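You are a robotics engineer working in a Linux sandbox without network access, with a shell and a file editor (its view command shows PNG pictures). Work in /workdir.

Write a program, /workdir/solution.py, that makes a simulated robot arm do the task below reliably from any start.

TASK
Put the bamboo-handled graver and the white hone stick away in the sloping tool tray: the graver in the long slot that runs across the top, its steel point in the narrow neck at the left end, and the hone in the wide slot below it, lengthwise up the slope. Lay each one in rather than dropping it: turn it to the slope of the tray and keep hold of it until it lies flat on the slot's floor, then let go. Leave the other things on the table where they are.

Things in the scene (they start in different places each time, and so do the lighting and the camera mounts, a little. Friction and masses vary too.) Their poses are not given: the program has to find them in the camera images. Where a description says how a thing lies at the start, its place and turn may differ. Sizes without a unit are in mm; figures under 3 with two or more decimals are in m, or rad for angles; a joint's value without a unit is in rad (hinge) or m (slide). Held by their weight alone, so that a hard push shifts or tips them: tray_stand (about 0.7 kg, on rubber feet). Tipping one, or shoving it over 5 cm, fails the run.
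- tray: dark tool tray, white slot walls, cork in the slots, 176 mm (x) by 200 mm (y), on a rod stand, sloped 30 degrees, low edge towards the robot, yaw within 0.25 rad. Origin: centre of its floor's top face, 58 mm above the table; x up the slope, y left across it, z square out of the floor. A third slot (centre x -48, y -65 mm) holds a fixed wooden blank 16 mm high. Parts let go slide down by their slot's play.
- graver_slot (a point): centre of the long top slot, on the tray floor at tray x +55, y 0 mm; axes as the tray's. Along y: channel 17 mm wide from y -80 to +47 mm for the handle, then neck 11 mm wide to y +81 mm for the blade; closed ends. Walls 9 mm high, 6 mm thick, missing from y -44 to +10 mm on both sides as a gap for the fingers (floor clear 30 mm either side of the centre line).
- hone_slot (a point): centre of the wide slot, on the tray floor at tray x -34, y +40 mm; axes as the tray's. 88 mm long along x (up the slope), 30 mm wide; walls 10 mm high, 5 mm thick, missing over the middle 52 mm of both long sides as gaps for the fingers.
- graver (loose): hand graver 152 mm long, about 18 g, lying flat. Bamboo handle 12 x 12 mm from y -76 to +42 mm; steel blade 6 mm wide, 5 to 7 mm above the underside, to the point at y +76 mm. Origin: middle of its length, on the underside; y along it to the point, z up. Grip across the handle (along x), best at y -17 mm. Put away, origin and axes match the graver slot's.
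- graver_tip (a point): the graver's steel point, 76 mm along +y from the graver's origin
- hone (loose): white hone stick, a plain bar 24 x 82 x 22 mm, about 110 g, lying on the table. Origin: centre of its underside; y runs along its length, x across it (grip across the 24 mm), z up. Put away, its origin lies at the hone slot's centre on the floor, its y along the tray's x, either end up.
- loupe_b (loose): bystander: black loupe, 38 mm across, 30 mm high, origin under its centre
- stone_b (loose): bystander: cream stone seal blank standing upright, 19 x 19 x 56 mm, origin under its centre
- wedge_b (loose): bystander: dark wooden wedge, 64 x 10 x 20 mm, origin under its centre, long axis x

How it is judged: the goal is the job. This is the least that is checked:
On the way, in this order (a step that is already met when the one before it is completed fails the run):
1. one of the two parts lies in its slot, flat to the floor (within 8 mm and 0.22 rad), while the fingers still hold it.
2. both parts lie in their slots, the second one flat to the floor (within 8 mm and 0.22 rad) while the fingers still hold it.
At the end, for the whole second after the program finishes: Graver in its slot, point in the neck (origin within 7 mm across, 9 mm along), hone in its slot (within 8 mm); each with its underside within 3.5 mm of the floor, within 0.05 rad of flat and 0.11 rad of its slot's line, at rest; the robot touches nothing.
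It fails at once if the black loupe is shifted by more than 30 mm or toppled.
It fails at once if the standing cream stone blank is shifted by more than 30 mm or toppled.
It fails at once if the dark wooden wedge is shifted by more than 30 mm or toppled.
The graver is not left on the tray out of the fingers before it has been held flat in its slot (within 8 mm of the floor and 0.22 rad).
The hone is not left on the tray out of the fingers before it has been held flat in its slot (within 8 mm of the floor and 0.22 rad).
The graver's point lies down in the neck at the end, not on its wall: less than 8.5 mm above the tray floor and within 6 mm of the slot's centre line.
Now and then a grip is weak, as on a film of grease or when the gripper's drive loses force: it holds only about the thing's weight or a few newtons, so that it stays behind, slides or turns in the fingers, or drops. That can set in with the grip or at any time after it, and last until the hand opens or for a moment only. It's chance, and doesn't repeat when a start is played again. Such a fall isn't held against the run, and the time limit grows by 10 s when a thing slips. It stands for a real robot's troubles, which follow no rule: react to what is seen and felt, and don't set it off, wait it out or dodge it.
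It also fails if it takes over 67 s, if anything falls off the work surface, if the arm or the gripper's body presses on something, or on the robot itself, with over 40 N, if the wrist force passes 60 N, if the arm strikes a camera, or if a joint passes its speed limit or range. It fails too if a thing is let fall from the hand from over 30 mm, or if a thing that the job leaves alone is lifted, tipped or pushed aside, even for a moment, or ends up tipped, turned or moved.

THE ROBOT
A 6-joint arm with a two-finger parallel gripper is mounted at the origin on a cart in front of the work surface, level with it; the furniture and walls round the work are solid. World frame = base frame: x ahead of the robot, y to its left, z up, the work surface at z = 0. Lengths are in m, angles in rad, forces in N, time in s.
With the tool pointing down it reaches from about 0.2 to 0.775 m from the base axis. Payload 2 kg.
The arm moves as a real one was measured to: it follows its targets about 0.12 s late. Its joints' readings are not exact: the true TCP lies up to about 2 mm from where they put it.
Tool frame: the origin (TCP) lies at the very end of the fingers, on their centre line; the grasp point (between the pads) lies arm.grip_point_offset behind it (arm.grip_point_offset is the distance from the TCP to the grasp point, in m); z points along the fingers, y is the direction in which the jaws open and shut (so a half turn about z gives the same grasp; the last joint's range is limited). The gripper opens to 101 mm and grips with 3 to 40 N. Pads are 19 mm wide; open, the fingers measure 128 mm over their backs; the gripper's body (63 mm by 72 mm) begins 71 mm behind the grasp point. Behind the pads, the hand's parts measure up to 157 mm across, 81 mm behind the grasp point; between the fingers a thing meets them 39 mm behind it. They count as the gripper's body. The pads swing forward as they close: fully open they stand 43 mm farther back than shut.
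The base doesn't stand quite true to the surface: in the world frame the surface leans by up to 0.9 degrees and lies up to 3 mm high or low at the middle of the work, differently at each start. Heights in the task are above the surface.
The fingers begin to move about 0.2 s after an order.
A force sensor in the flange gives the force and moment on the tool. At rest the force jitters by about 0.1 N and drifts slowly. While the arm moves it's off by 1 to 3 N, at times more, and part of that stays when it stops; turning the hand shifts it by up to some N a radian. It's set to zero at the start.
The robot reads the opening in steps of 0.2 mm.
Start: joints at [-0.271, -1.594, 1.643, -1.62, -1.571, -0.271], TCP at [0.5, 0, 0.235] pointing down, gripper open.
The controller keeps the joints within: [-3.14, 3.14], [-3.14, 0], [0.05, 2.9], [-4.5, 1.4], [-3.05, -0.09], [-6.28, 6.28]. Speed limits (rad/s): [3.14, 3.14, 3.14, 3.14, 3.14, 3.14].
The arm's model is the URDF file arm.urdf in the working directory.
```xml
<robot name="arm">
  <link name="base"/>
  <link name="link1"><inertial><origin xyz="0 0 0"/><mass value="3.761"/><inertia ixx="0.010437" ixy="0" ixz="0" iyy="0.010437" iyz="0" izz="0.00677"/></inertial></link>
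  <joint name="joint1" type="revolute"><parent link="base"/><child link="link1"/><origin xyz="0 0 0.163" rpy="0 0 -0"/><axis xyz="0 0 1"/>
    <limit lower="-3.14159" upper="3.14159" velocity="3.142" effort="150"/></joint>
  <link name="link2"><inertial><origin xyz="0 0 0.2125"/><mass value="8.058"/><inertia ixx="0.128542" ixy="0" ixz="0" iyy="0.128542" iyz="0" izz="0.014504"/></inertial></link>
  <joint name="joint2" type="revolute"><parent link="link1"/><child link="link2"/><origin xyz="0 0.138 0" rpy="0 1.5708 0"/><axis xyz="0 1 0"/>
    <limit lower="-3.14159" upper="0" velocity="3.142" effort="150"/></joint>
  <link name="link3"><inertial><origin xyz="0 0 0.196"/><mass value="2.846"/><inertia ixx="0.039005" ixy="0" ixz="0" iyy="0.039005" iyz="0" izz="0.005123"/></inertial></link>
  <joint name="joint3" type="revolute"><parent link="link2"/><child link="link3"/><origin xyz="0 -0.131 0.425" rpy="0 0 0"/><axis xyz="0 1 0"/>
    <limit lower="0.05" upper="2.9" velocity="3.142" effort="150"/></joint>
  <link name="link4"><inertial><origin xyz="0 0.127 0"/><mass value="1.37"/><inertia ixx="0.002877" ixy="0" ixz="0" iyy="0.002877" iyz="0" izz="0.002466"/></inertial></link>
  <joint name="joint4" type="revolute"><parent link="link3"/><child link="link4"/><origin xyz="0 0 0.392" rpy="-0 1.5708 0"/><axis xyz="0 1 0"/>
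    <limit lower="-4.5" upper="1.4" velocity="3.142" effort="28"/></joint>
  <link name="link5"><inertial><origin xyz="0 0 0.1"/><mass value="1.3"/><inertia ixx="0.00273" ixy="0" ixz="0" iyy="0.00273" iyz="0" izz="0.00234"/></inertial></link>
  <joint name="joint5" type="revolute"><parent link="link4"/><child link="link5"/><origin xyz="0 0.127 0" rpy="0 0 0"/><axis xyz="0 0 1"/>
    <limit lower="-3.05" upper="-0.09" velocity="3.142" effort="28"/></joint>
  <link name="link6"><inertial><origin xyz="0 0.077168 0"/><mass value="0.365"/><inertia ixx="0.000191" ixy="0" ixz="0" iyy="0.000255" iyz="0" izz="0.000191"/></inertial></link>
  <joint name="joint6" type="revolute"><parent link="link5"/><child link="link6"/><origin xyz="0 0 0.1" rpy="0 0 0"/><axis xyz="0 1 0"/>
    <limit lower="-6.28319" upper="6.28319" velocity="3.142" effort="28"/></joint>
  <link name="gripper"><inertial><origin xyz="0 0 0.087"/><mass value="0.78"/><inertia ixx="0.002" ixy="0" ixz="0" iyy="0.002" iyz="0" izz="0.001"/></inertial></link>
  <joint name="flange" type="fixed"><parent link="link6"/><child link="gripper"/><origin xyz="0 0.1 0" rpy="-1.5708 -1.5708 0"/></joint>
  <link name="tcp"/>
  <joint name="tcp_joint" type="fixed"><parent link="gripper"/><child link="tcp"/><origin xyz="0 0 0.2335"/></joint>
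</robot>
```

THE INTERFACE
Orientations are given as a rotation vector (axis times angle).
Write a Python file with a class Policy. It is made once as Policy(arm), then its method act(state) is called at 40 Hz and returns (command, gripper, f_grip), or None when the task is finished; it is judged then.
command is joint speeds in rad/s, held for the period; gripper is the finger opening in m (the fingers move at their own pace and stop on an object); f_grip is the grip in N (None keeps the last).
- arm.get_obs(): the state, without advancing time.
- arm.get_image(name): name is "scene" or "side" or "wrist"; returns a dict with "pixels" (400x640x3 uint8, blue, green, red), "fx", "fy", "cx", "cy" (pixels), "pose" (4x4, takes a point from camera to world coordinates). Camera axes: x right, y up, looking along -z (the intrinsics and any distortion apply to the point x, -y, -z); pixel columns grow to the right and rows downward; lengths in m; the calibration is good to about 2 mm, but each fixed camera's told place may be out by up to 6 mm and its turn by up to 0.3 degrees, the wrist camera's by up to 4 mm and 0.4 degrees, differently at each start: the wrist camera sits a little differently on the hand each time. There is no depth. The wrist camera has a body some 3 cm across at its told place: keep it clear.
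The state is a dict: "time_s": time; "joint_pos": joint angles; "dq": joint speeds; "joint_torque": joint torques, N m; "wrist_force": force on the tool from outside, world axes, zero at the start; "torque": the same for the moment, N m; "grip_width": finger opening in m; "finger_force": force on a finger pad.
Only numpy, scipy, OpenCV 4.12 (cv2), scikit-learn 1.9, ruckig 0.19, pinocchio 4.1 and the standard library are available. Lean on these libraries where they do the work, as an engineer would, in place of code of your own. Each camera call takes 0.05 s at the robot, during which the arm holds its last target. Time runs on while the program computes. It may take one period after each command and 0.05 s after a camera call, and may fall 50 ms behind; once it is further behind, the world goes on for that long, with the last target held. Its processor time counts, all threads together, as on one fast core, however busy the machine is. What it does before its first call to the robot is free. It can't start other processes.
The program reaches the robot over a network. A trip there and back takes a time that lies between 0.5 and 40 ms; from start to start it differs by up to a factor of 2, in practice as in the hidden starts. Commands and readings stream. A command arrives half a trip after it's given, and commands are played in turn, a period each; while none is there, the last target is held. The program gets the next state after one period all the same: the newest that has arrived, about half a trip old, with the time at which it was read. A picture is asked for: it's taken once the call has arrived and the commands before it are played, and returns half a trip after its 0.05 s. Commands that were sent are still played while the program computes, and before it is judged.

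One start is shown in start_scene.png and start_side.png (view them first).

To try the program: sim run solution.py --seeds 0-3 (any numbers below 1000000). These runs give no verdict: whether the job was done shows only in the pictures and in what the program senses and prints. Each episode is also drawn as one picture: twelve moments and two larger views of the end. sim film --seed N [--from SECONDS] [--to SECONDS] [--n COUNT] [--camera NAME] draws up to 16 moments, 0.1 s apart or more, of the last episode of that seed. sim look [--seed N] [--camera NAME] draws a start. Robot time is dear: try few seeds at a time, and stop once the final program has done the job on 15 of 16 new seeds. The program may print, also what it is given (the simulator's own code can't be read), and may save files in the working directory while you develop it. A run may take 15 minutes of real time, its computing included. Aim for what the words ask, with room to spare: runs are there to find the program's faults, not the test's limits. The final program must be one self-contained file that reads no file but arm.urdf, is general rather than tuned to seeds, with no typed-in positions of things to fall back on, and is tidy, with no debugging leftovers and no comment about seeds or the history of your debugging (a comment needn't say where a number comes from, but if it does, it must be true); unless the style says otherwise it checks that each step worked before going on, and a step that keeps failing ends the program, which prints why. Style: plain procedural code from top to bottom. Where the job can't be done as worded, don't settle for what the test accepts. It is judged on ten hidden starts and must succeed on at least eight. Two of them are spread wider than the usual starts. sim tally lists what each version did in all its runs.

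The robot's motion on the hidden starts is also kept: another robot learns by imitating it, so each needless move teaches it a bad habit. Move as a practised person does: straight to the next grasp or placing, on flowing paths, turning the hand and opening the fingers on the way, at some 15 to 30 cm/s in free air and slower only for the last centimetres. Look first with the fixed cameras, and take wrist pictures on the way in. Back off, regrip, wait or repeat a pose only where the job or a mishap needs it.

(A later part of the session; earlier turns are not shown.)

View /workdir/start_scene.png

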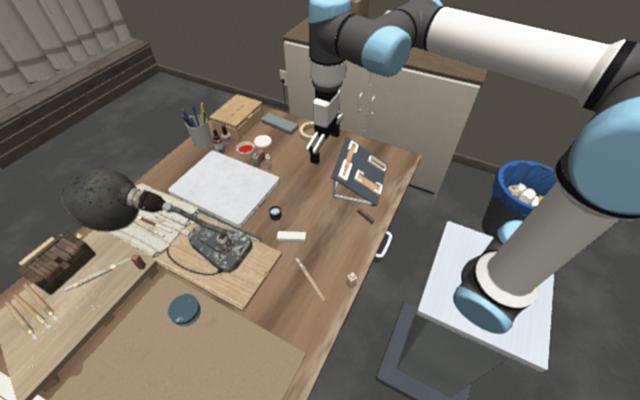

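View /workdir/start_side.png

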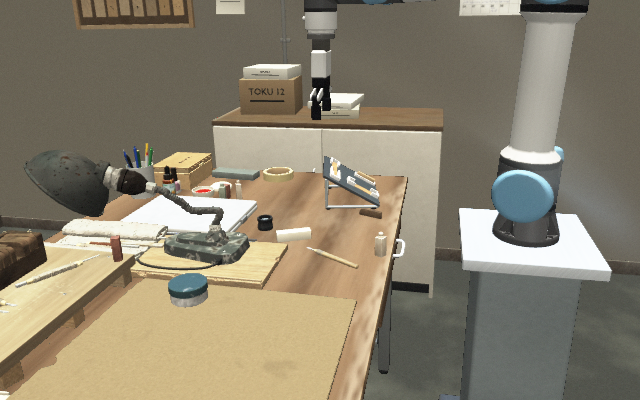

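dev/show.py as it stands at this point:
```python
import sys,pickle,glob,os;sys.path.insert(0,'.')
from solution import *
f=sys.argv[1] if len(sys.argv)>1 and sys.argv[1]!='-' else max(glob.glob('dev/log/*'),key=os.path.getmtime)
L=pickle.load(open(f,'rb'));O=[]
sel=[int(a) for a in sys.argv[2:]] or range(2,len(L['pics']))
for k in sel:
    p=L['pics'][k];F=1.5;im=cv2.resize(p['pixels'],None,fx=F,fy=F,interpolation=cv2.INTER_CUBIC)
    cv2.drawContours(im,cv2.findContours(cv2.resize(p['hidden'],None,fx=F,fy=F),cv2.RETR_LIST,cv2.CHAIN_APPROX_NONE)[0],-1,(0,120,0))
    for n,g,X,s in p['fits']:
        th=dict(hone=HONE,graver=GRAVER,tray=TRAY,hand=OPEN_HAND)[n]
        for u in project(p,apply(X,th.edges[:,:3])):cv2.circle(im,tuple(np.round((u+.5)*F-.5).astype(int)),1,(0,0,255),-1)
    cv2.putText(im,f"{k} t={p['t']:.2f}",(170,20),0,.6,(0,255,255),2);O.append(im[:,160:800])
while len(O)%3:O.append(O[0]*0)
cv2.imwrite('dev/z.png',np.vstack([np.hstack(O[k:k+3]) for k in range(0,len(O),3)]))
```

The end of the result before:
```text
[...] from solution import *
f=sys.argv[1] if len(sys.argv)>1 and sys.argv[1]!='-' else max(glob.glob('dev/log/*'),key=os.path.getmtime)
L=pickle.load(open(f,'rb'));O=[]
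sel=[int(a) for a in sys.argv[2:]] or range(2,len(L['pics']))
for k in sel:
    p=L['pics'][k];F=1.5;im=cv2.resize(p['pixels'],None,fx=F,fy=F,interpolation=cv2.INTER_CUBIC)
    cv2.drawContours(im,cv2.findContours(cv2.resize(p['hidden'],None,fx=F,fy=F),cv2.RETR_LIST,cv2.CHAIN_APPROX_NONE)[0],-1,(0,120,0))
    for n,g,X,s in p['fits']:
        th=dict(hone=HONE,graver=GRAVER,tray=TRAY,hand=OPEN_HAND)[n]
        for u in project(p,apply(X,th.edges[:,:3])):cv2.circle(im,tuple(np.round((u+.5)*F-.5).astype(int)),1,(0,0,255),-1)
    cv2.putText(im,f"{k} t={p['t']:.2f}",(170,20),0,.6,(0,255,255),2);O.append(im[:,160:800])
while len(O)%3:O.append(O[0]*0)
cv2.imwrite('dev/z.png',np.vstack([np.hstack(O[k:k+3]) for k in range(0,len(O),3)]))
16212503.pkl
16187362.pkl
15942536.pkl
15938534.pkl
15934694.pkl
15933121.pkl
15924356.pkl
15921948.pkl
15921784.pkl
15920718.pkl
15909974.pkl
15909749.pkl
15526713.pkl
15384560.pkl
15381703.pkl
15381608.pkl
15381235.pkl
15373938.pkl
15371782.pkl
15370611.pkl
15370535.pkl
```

```bash
cd /workdir && sed -n 1000,1070p solution.py; python dev/show.py dev/log/16187362.pkl 3 4 5; python dev/replay.py hone | cut -c1-50
```

View /workdir/dev/z.png

```text
    if score < 0.6:
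        raise GiveUp(f"the {part.name} is nowhere to be seen")
    return place


def stow(bot, part):
    """Put one part away, starting over after a mishap."""
    for tries_left in reversed(range(TRIES)):
        try:
            yield from pick(bot, part)
            yield from carry(bot, part)
            yield from lay(bot, part)
            yield from release(bot, part)
            bot.stowed.append(part)
            return
        except Mishap as mishap:
            print(f"Mishap with the {part.name}: {mishap}.")
            yield from free_hand(bot, part)
            if tries_left:
                bot.places[part.name] = yield from find_again(bot, part, isinstance(mishap, Lost))
    raise GiveUp(f"the {part.name} could not be put away in {TRIES} tries")


def survey(bot):
    """Find the tray, the parts and the bystanders before moving."""
    pictures = bot.first_pictures = all_pictures(bot)
    bot.tray = find_tray(pictures)
    share, tray = fit(pictures[-1], TRAY, bot.tray, [0.008] * 3 + [0.01, 0.01, 0.05], (10, 7, 5, 3, 2, 2))
    if share > 0.6:
        bot.tray = tray
    for part in PARTS:
        score, bot.first_places[part.name] = find_on_table(pictures, part, bot.tray)
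        if score < 0.6:
            raise GiveUp(f"the {part.name} is not to be seen")
    bot.bystanders = find_bystanders(pictures, bot.tray, bot.first_places.values())
    bot.places = dict(bot.first_places)


def put_away(bot):
    bot.joints = np.array(bot.state["joint_pos"])
    bot.opening = bot.first_opening = bot.state["grip_width"]
    bot.first_hand = hand_now(bot)
    bot.origin = hand_coords(bot.first_hand, 0)
    survey(bot)
    for part in PARTS:
        bot.places[part.name] = onto_plane(table_under(bot.tray), bot.places[part.name])
        yield from stow(bot, part)
    yield from wait(bot, 0.3)


class Policy:
    def __init__(self, arm):
        model = pin.buildModelFromUrdf("arm.urdf")
        self.bot = SimpleNamespace(
            arm=arm, model=model, data=model.createData(), tcp=model.getFrameId("tcp"),
            clock=0.0, strokes=[], forces=[], force=None, mount=None, part=None, held=None,
            first_places={}, stowed=[])
        self.job = put_away(self.bot)

    def act(self, state):
        self.bot.state = state
        try:
            return next(self.job, None)
        except GiveUp as reason:
            print(f"Giving up: {reason}.")
            return None
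15370535 lying 0.98 [0.4 0.5] | 0.99 [ 0.1 -0.4  0
15370611 lying 0.99 [-1.2  2.0] | 1.00 [-0.2  0.7 
15371782 lying 0.99 [-0.1  0.4] | 0.99 [-0.0 -0.4 
15373938 lying 0.99 [ 0.0 -0.2] | 0.99 [0.1 0.5 2.
15381235 lying 0.97 [ 3.1 -3.9] | 0.99 [ 0.1 -0.2 
15381608 lying 0.98 [-1.4  2.9] | 1.00 [-0.4  2.3 
15381703 lying 0.98 [0.3 1.5] | 0.99 [-0.1 -0.1  6
15384560 lying 0.99 [-0.4  1.2] | 0.96 [-0.2  0.5 
15909749 lying 0.99 [ 0.7 -0.6] | 1.00 [ 0.5 -0.4 
15909974 lying 0.93 [ 0.2 -0.4] | 0.98 [ 0.3 -0.5 
15920718 lying 0.99 [-0.2  0.2] | 0.98 [ 0.0 -0.2 
15921784 lying 1.00 [0.6 0.3] | 0.99 [0.1 0.0 1.8]
15921948 lying 0.91 [ 0.4 -0.7] | 1.00 [ 0.5 -0.7 
15933121 lying 0.99 [-0.2  0.6] | 1.00 [-0.1  0.4 
15934694 lying 0.68 [0.8 0.7] | 0.99 [-0.3 -0.7  0
15938534 lying 0.89 [-0.5 -1.4] | 0.91 [0.2 0.8 0.
16187362 lying 0.99 [-5.8  2.2] | 0.98 [  1.2  -3.
16212503 lying 0.99 [-0.1  0.7] | 0.96 [ 0.1 -0.2
```

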